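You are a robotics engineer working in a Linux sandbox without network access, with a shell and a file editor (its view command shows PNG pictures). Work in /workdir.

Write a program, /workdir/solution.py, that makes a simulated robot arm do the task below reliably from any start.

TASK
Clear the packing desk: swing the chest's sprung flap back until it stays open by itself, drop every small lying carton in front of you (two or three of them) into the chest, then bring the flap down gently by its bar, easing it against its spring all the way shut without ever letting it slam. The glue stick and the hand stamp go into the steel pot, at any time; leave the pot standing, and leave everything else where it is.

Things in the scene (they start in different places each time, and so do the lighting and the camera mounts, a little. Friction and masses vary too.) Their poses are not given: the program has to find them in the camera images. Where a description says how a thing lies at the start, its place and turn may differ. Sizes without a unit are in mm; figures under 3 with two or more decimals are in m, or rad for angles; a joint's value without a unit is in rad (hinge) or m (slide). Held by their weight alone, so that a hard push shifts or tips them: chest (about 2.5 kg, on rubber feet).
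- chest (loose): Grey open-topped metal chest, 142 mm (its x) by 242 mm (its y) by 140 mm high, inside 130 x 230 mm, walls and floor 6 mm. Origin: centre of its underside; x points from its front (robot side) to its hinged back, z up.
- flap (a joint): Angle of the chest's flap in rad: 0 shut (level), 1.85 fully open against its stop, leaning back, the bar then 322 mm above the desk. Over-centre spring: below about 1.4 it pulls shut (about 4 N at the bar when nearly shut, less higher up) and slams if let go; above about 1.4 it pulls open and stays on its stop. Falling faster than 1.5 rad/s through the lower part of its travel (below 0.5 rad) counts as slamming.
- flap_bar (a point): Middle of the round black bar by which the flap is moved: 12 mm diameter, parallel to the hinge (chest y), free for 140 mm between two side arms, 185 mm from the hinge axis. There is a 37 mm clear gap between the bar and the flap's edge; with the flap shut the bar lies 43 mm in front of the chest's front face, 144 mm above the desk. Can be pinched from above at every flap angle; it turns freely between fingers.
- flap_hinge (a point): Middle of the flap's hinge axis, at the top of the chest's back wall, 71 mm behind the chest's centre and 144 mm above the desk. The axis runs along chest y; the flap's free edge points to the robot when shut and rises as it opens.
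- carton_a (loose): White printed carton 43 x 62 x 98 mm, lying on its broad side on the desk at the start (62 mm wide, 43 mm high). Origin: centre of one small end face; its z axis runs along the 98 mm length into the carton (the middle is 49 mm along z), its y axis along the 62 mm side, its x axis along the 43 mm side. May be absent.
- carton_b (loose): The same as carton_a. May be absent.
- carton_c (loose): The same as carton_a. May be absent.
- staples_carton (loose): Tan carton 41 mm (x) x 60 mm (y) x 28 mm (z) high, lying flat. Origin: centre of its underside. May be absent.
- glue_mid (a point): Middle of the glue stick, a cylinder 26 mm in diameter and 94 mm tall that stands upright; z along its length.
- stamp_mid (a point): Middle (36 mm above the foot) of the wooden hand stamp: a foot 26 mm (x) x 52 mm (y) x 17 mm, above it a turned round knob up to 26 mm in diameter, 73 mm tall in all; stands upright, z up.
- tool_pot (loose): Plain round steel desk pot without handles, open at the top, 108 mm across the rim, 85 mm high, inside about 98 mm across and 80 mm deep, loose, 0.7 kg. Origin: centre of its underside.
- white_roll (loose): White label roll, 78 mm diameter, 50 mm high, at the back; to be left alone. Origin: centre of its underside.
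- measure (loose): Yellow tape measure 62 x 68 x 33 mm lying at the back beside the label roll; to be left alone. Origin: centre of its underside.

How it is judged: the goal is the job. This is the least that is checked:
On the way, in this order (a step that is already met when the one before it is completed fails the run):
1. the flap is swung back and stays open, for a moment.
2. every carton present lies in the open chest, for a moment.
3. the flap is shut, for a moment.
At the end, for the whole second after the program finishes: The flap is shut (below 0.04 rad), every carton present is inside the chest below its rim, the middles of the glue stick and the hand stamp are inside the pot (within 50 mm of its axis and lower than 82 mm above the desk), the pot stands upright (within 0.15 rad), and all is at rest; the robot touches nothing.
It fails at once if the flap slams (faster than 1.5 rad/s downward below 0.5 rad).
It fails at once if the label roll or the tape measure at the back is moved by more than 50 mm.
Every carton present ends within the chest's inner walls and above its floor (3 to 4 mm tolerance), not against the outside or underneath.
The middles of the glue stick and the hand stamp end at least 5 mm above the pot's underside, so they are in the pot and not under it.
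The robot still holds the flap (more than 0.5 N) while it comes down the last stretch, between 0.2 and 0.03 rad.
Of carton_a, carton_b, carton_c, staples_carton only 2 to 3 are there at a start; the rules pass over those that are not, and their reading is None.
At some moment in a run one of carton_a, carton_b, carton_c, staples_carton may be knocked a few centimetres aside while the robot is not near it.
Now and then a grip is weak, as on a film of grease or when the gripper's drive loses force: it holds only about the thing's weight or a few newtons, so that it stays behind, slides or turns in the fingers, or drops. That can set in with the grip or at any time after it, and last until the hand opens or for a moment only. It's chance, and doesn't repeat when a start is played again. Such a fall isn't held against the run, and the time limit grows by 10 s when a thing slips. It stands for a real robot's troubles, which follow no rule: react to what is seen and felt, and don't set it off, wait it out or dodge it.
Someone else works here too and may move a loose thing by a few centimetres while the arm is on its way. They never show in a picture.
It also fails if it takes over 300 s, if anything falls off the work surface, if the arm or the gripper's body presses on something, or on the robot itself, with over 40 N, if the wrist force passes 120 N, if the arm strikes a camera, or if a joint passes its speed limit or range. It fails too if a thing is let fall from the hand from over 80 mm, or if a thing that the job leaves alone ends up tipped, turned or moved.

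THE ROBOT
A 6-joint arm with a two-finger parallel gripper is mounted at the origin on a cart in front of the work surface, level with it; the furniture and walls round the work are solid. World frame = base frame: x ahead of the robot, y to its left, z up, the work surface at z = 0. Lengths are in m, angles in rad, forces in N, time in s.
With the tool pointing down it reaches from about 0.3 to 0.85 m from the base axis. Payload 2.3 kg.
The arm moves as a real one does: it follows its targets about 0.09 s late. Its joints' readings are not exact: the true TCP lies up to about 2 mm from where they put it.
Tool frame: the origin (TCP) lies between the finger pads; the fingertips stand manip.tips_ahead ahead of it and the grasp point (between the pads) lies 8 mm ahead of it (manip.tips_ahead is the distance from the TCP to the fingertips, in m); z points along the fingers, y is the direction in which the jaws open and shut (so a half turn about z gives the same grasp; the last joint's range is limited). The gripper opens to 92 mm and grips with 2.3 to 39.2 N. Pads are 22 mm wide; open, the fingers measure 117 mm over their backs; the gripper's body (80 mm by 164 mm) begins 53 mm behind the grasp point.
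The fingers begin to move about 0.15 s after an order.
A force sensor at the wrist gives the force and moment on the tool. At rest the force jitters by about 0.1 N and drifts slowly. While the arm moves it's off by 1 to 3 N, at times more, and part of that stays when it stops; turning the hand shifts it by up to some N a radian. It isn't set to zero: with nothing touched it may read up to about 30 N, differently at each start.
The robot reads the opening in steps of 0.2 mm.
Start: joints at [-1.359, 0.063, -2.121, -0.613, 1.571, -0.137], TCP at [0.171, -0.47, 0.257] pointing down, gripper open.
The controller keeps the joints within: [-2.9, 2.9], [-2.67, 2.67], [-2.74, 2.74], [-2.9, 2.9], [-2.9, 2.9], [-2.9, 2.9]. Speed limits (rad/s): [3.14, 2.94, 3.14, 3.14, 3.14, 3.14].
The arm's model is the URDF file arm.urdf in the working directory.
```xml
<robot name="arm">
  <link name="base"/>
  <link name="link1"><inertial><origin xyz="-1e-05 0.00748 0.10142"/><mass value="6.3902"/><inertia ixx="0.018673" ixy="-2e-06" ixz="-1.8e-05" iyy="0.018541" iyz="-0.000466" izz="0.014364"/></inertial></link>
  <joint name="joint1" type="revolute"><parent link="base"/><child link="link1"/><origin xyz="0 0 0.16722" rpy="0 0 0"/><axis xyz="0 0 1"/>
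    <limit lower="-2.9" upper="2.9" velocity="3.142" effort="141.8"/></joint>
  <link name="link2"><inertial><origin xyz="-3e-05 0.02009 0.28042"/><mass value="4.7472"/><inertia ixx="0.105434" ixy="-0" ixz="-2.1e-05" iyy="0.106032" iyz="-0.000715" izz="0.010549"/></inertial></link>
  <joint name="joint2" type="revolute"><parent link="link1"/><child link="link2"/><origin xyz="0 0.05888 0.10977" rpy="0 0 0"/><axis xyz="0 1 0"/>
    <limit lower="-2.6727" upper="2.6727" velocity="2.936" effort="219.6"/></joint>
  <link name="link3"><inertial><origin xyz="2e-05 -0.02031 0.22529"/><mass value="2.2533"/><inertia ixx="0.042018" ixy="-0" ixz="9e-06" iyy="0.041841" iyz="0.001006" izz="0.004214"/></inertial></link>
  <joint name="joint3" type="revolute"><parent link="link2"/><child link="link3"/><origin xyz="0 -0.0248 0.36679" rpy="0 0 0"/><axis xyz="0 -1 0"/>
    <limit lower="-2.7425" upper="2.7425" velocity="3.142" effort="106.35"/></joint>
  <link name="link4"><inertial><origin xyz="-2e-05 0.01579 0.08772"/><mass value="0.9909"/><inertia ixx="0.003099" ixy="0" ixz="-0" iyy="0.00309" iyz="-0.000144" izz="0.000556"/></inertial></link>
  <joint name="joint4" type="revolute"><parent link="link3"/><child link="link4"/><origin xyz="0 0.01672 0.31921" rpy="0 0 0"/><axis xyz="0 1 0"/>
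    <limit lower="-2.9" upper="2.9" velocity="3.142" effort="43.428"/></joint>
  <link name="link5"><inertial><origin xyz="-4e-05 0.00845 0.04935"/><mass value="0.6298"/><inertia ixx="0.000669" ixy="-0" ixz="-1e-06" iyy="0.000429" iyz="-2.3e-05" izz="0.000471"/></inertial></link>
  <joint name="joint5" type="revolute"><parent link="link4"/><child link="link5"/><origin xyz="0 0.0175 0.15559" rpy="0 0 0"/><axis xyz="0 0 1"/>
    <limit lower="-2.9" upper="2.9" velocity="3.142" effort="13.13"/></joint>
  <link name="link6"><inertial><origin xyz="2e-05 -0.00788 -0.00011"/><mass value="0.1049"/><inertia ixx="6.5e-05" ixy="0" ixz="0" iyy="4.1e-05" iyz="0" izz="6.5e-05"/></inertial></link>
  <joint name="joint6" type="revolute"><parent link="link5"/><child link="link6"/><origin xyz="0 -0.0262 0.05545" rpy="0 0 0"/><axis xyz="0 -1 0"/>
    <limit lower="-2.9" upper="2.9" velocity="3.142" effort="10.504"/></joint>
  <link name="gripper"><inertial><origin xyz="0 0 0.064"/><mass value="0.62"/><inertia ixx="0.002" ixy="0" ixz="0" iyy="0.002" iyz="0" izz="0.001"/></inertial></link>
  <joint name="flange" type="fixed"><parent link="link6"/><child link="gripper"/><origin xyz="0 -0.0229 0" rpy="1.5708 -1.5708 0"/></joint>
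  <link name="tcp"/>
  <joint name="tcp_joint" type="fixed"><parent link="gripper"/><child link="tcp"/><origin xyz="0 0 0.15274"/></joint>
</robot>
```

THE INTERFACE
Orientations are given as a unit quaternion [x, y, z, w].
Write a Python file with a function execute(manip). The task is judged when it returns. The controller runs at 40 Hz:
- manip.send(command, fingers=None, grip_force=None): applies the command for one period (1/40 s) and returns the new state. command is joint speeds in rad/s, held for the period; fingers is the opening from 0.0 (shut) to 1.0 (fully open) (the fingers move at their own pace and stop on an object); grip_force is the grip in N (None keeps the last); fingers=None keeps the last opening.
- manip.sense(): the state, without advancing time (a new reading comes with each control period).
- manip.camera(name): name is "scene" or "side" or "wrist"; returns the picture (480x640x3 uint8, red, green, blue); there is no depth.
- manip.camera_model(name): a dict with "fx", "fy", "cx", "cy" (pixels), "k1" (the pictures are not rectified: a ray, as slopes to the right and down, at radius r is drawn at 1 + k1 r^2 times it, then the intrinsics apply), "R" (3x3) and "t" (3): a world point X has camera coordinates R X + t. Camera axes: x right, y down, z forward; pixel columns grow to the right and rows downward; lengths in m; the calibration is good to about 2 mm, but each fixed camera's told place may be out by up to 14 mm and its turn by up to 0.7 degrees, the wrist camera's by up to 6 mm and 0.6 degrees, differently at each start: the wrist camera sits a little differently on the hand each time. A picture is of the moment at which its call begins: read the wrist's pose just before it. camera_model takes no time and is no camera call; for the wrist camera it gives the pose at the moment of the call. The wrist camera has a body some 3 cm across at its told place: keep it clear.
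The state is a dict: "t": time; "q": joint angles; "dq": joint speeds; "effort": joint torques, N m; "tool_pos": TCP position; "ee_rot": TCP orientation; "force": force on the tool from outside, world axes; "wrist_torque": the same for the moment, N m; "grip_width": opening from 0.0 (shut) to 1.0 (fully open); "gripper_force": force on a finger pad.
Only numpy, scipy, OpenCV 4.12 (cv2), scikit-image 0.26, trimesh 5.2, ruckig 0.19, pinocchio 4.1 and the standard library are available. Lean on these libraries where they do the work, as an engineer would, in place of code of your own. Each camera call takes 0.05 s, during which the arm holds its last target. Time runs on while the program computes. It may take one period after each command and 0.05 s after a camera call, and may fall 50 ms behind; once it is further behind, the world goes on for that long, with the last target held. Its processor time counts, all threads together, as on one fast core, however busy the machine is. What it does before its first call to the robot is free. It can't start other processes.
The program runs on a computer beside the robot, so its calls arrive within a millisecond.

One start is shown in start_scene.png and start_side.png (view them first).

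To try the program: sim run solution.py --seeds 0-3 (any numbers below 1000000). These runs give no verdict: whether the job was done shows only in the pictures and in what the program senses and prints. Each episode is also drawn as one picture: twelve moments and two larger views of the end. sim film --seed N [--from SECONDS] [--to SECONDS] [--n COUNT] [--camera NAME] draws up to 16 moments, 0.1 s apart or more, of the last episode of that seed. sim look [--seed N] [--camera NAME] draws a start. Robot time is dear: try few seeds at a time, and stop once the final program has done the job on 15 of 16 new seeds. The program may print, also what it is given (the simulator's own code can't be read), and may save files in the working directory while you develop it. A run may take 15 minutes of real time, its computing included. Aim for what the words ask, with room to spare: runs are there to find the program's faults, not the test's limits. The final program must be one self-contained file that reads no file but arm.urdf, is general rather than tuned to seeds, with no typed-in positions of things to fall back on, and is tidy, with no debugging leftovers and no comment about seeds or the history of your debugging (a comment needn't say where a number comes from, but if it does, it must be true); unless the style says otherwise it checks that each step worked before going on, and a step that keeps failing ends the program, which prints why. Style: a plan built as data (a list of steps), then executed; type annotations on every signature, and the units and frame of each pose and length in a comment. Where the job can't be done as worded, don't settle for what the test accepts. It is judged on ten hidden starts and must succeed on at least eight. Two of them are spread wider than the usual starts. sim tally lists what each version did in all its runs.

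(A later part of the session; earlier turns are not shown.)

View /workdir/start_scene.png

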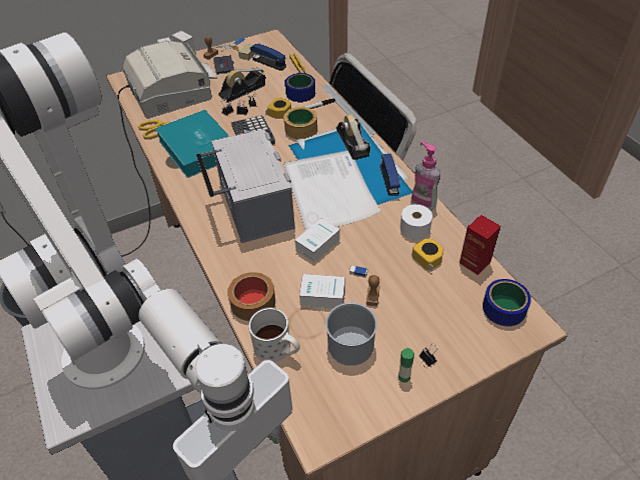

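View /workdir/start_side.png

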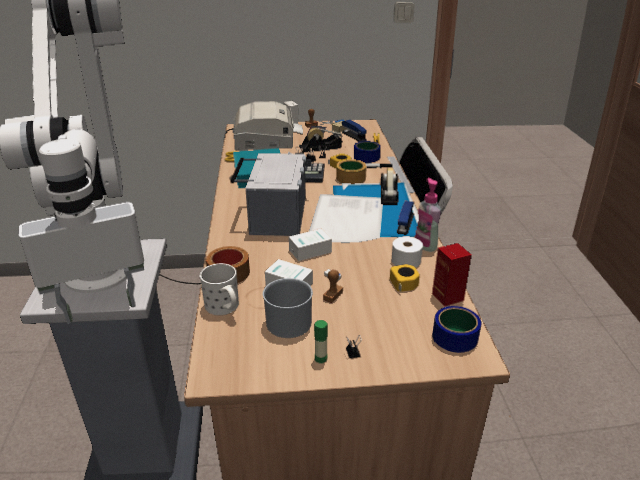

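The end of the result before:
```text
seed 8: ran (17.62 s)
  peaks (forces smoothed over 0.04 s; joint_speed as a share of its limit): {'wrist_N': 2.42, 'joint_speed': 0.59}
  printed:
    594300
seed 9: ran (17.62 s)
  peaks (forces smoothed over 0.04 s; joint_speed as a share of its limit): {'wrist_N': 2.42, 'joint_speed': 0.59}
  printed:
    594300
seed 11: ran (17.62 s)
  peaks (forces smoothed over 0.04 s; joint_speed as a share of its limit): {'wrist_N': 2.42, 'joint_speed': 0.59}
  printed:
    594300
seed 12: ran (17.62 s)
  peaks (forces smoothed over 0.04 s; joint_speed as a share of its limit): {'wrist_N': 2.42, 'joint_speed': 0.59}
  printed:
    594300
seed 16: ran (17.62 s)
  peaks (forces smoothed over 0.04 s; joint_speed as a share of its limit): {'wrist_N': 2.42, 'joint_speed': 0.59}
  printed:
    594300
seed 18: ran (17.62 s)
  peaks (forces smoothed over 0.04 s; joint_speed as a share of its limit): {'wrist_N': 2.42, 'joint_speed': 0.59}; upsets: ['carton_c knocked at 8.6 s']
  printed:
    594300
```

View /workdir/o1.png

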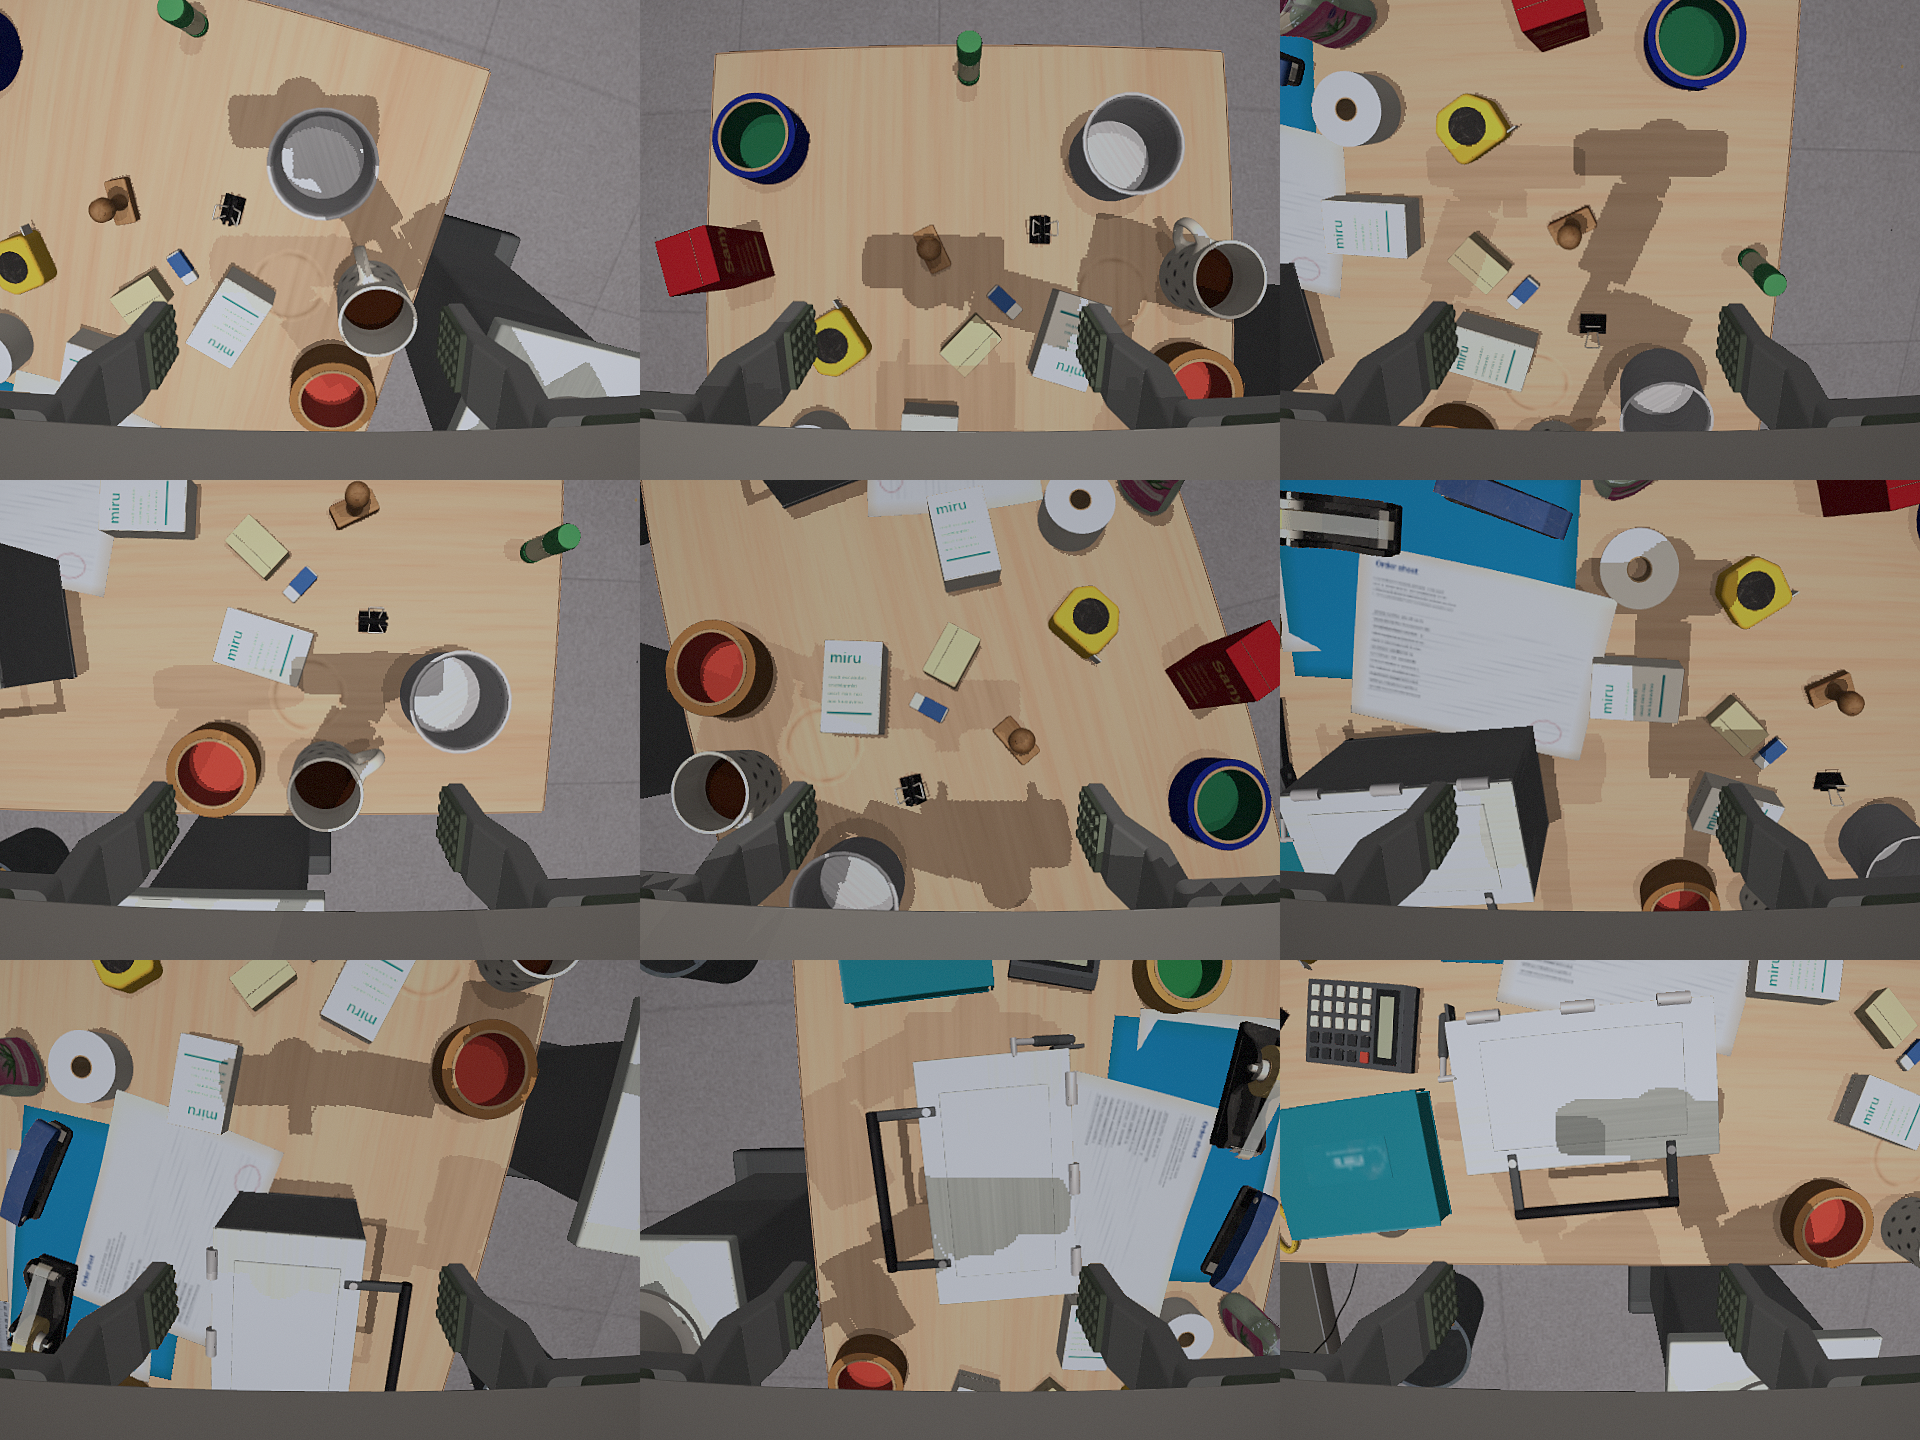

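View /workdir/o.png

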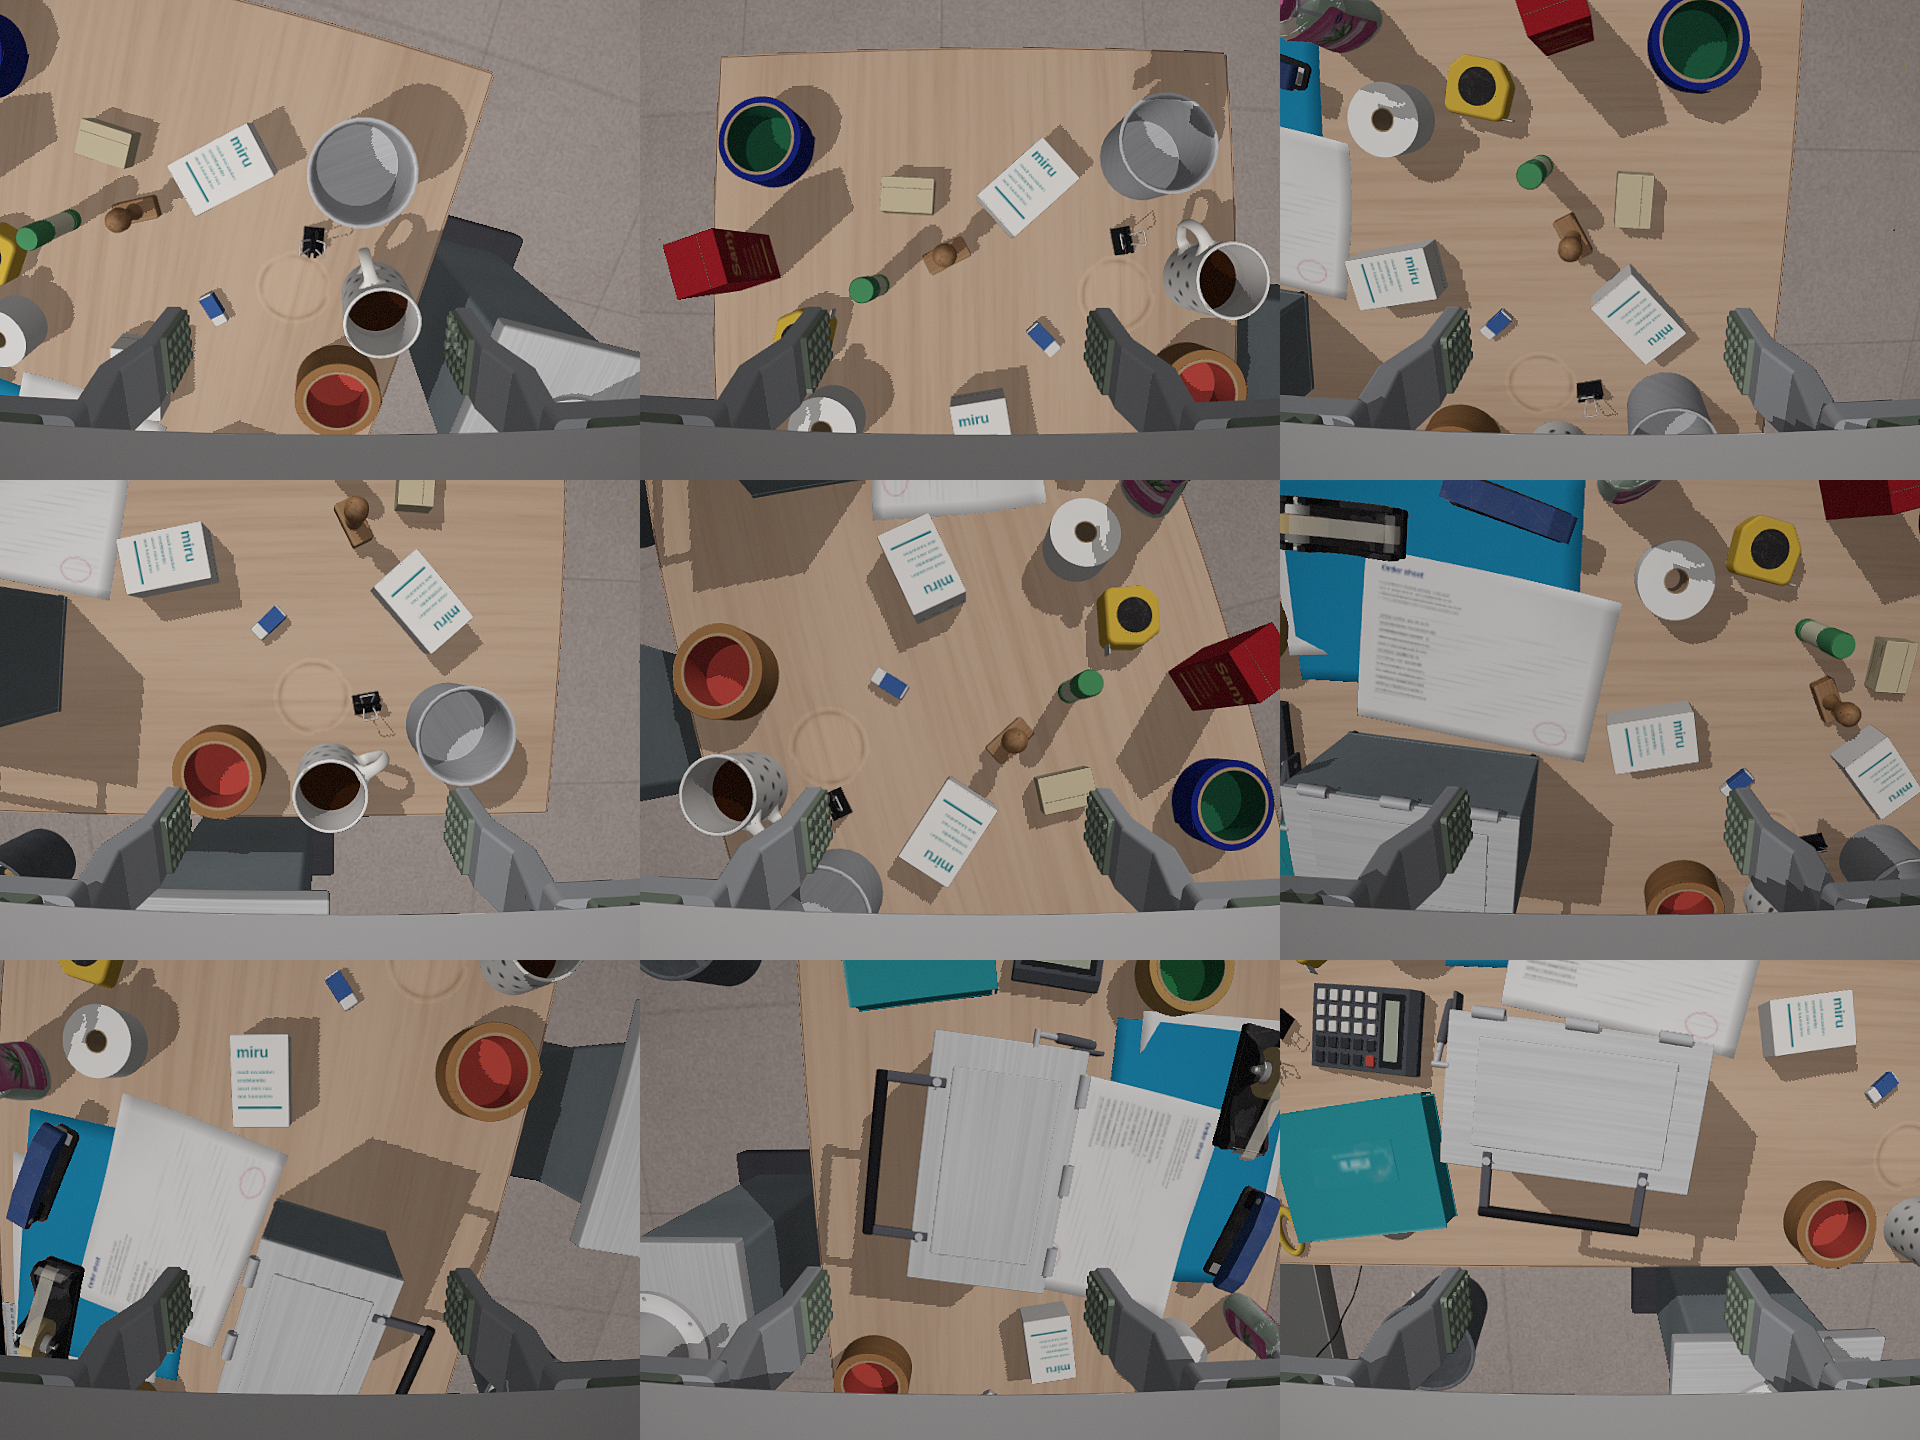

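```bash
cd /workdir; cat > dev/cal.py <<'E'
import pickle,sys,cv2,numpy as np,time,itertools
from scipy.spatial.transform import Rotation as Ro
from scipy.optimize import least_squares
np.set_printoptions(precision=2,suppress=True); cv2.setNumThreads(1)
mask=np.full((480,640),255,np.uint8)
cv2.fillPoly(mask,[np.array([(0,385),(40,380),(140,290),(200,290),(200,420),(420,420),(420,290),(480,290),(570,380),(640,385),(640,480),(0,480)])],0)
def cal(S):
    sift=cv2.SIFT_create(700,contrastThreshold=.02); F=[]
    for s in S:
        m=s['model']; k,d=sift.detectAndCompute(cv2.cvtColor(s['img'],cv2.COLOR_RGB2GRAY),mask)
        K=np.array([[m['fx'],0,m['cx']],[0,m['fy'],m['cy']],[0,0,1]])
        r=cv2.undistortPoints(np.array([p.pt for p in k])[:,None],K,np.array([m['k1'],0,0,0]))[:,0]
        F.append((np.c_[r,np.ones(len(r))],d))
    Rs=np.array([s['model']['R'].T for s in S]); C=np.array([-s['model']['R'].T@s['model']['t'] for s in S])
    I,J,A,B=[],[],[],[]
    for i,j in itertools.combinations(range(len(S)),2):
        for a,b in cv2.BFMatcher().knnMatch(F[i][1],F[j][1],k=2):
            if a.distance<.75*b.distance: I.append(i);J.append(j);A.append(F[i][0][a.queryIdx]);B.append(F[j][0][a.trainIdx])
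    I,J,A,B=map(np.array,(I,J,A,B))
    def tri(x):
        R=Rs@Ro.from_rotvec(x[:3]).as_matrix(); c=C+Rs@x[3:]
        a=np.einsum('nij,nj->ni',R[I],A);b=np.einsum('nij,nj->ni',R[J],B); n=np.cross(a,b); w=c[J]-c[I]; nn=(n*n).sum(1)
        t=(np.cross(w,b)*n).sum(1)/nn
        return (w*n).sum(1)/np.sqrt(nn), c[I]+t[:,None]*a, np.sqrt(nn)
    g,P,sn=tri(np.zeros(6)); ok=(abs(g)<.025)&(P[:,2]>-.04)&(P[:,2]<.2)&(sn>.15)
    I,J,A,B=I[ok],J[ok],A[ok],B[ok]; x=np.zeros(6)
    for sc in (.004,.001):
        r=least_squares(lambda x:np.r_[tri(x)[0]/sc,x[:3]/.01,x[3:]/.006],x,loss='cauchy',x_scale=.005); x=r.x
    g,P,_=tri(x); inl=abs(g)<.0015
    cov=np.linalg.inv(r.jac.T@r.jac)
    h,e=np.histogram(P[inl,2],np.arange(-.01,.16,.002))
    print(len(g),inl.sum(),'rot',np.degrees(x[:3]),'t',x[3:]*1e3,'sd',np.sqrt(np.diag(cov))*1e3,'med',np.median(abs(g))*1e3, [(round(e[k]*1e3+1),int(h[k])) for k in np.argsort(-h)[:5]])
    return x
if __name__=='__main__':
  for n in (8,9,11,12,16,18):
    S=pickle.load(open(f'data/v{n}.pkl','rb'))[0][2:]
    t=time.process_time();cal(S);print(time.process_time()-t); cal(S[::2])
    print(S[0]['model']['fx'],S[0]['model']['k1'])
E
python3 dev/cal.py
cat > dev/chroma.py <<'E'
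import pickle,cv2,numpy as np
rows=[]
for n in (8,9,11,12,16,18):
    S=pickle.load(open(f'data/v{n}.pkl','rb'))[0][2:]
    im=S[4]['img']; L=np.log(cv2.GaussianBlur(im.astype('f4'),(0,0),1)+4)
    a=L[...,0]-L[...,1]; b=L[...,1]-L[...,2]
    print(np.median(a[:400]),np.median(b[:400]))
    a-=np.median(a[:400]);b-=np.median(b[:400])
    f=lambda v:cv2.applyColorMap(np.clip(128+v*450,0,255).astype('u1'),cv2.COLORMAP_TURBO)
    rows.append(np.vstack([im[:420,:,::-1],f(a)[:420],f(b)[:420]]))
cv2.imwrite('o.png',cv2.resize(np.vstack([np.hstack(rows[:3]),np.hstack(rows[3:])]),None,fx=.8,fy=.8))
E
python3 dev/chroma.py
```

View /workdir/o.png

```text
307 182 rot [ 0.16 -0.33  0.03] t [ 1.32 -1.4   1.21] sd [2.01 1.   0.54 0.62 1.1  1.07] med 0.6732662823608765 [(7, 44), (5, 22), (43, 15), (3, 12), (45, 9)]
0.688931122
87 42 rot [ 0.2  -0.24  0.12] t [ 0.01 -0.76  2.44] sd [4.2  2.4  1.2  1.45 2.35 2.56] med 2.116992895214179 [(3, 7), (45, 5), (43, 4), (1, 3), (33, 3)]
468.553330453358 -0.10722252197687096
424 268 rot [-0.2  -0.25  0.34] t [-3.03 -0.25  2.54] sd [1.68 0.96 0.46 0.59 0.9  0.69] med 0.5498670546640232 [(7, 63), (1, 34), (43, 34), (5, 25), (3, 23)]
0.7194368499999997
92 49 rot [-0.28 -0.29  0.27] t [-2.66 -0.98  1.7 ] sd [3.25 2.32 0.98 1.31 1.7  1.68] med 1.0881722670665999 [(51, 10), (1, 7), (45, 6), (3, 5), (43, 3)]
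468.553330453358 -0.10722252197687096
667 530 rot [ 0.2  -0.56  0.24] t [-1.94 -3.15 -3.32] sd [1.53 0.69 0.3  0.4  0.82 0.48] med 0.41571308641456 [(45, 155), (43, 68), (7, 62), (1, 41), (3, 39)]
0.692658078
186 151 rot [ 0.23 -0.59  0.2 ] t [-1.87 -3.16 -1.91] sd [3.27 1.55 0.61 0.84 1.74 0.93] med 0.2545033908072003 [(43, 82), (1, 13), (-1, 9), (3, 6), (51, 6)]
468.553330453358 -0.10722252197687096
307 195 rot [0.11 0.22 0.26] t [-1.8   0.8   5.05] sd [2.1  0.94 0.47 0.56 1.12 0.91] med 0.7074898901824856 [(43, 41), (7, 31), (5, 27), (3, 17), (41, 13)]
0.6904015380000006
78 38 rot [0.04 0.17 0.23] t [-1.46  0.19  4.26] sd [4.01 2.16 0.85 1.16 2.05 2.37] med 2.21630646155171 [(45, 9), (3, 6), (41, 4), (5, 4), (43, 2)]
468.553330453358 -0.10722252197687096
358 245 rot [ 0.28 -0.28  0.2 ] t [ 0.47 -2.77  4.14] sd [1.89 0.92 0.49 0.56 1.03 0.9 ] med 0.5165778197599883 [(5, 58), (7, 41), (43, 19), (1, 15), (41, 14)]
0.707609905
71 39 rot [ 0.28 -0.44  0.15] t [ 1.94 -2.77  3.62] sd [4.61 3.93 1.06 2.11 2.41 2.2 ] med 1.204224506592657 [(43, 7), (1, 5), (45, 3), (5, 3), (51, 3)]
468.553330453358 -0.10722252197687096
539 363 rot [ 0.11 -0.04  0.09] t [-2.37 -3.81  3.22] sd [1.65 0.76 0.46 0.47 0.85 0.91] med 0.45538734413135307 [(7, 94), (43, 93), (41, 37), (5, 25), (3, 18)]
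0.7315963060000001
133 85 rot [-0.02 -0.13  0.1 ] t [-1.67 -4.91  3.46] sd [2.92 2.15 0.87 1.23 1.48 2.02] med 0.6173671350457174 [(43, 41), (3, 6), (45, 6), (1, 6), (11, 4)]
468.553330453358 -0.10722252197687096
0.1299169 0.19106627
0.13914108 0.16079402
0.15173912 0.15424275
0.12618542 0.14471388
0.14210272 0.16396189
0.15170431 0.18223476
```

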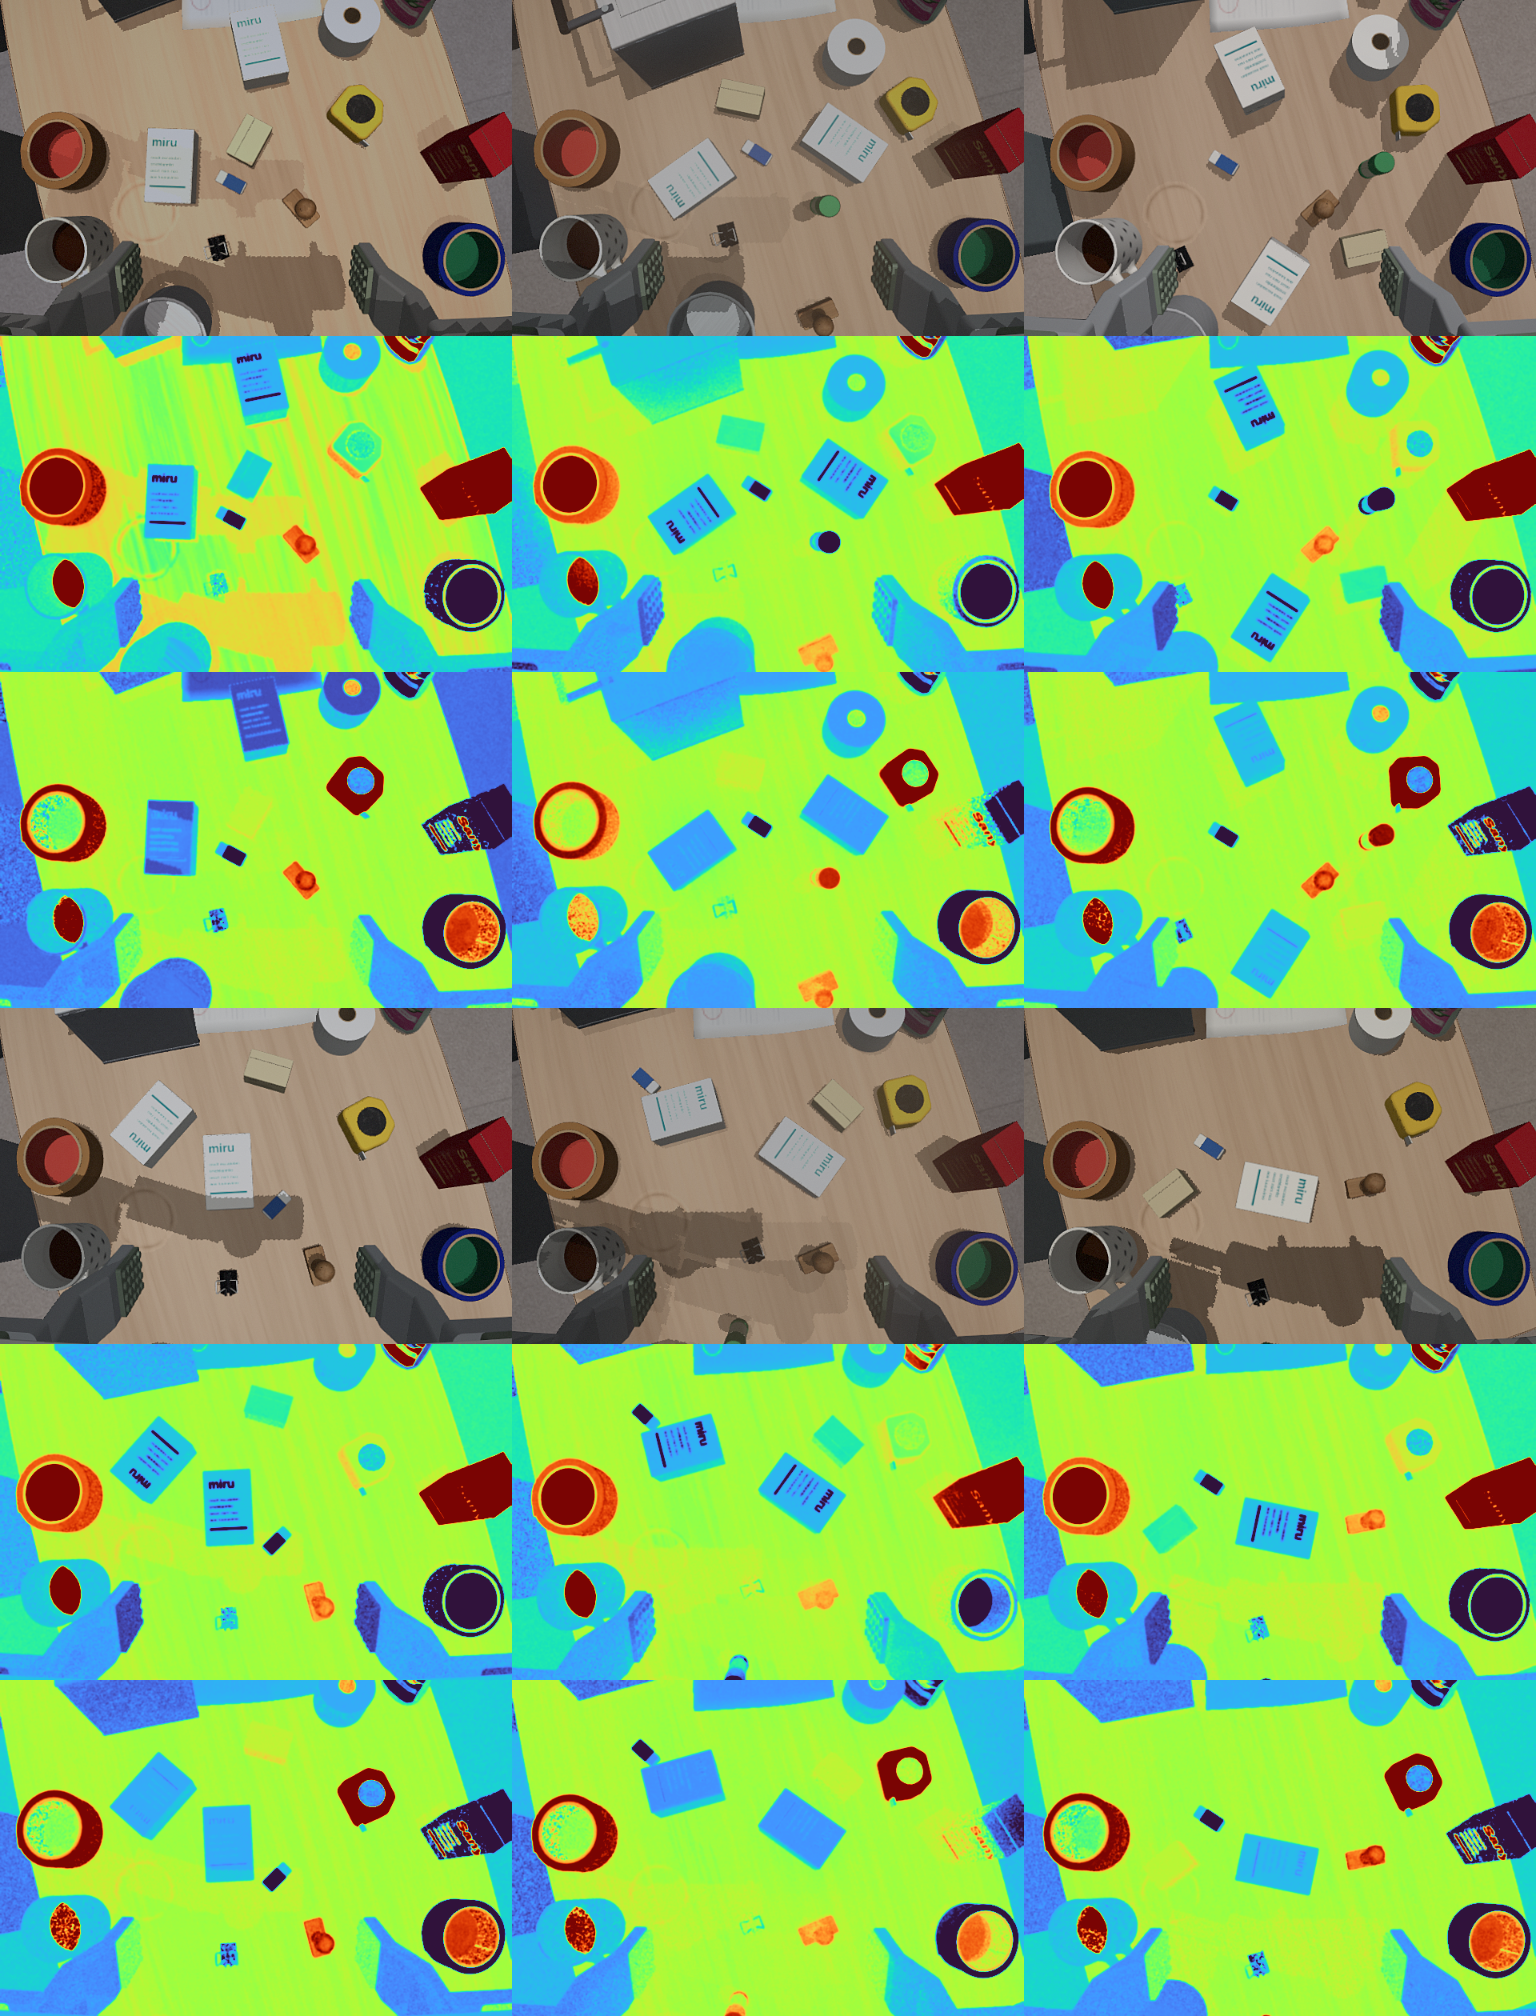

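```bash
cd /workdir; cat > dev/zoom.py <<'E'
import pickle,cv2,numpy as np
out=[]
for n,v,x,y,w in [(11,1,290,270,0),(8,1,320,320,0),(18,1,340,290,0),(16,1,300,310,0)]:
    S=pickle.load(open(f'data/v{n}.pkl','rb'))[0]
    out.append(cv2.resize(S[1]['img'][200:400,200:440,::-1],None,fx=4,fy=4,interpolation=cv2.INTER_CUBIC))
cv2.imwrite('o.png',np.vstack([np.hstack(out[:2]),np.hstack(out[2:])]))
E
python3 dev/zoom.py
```

View /workdir/o.png

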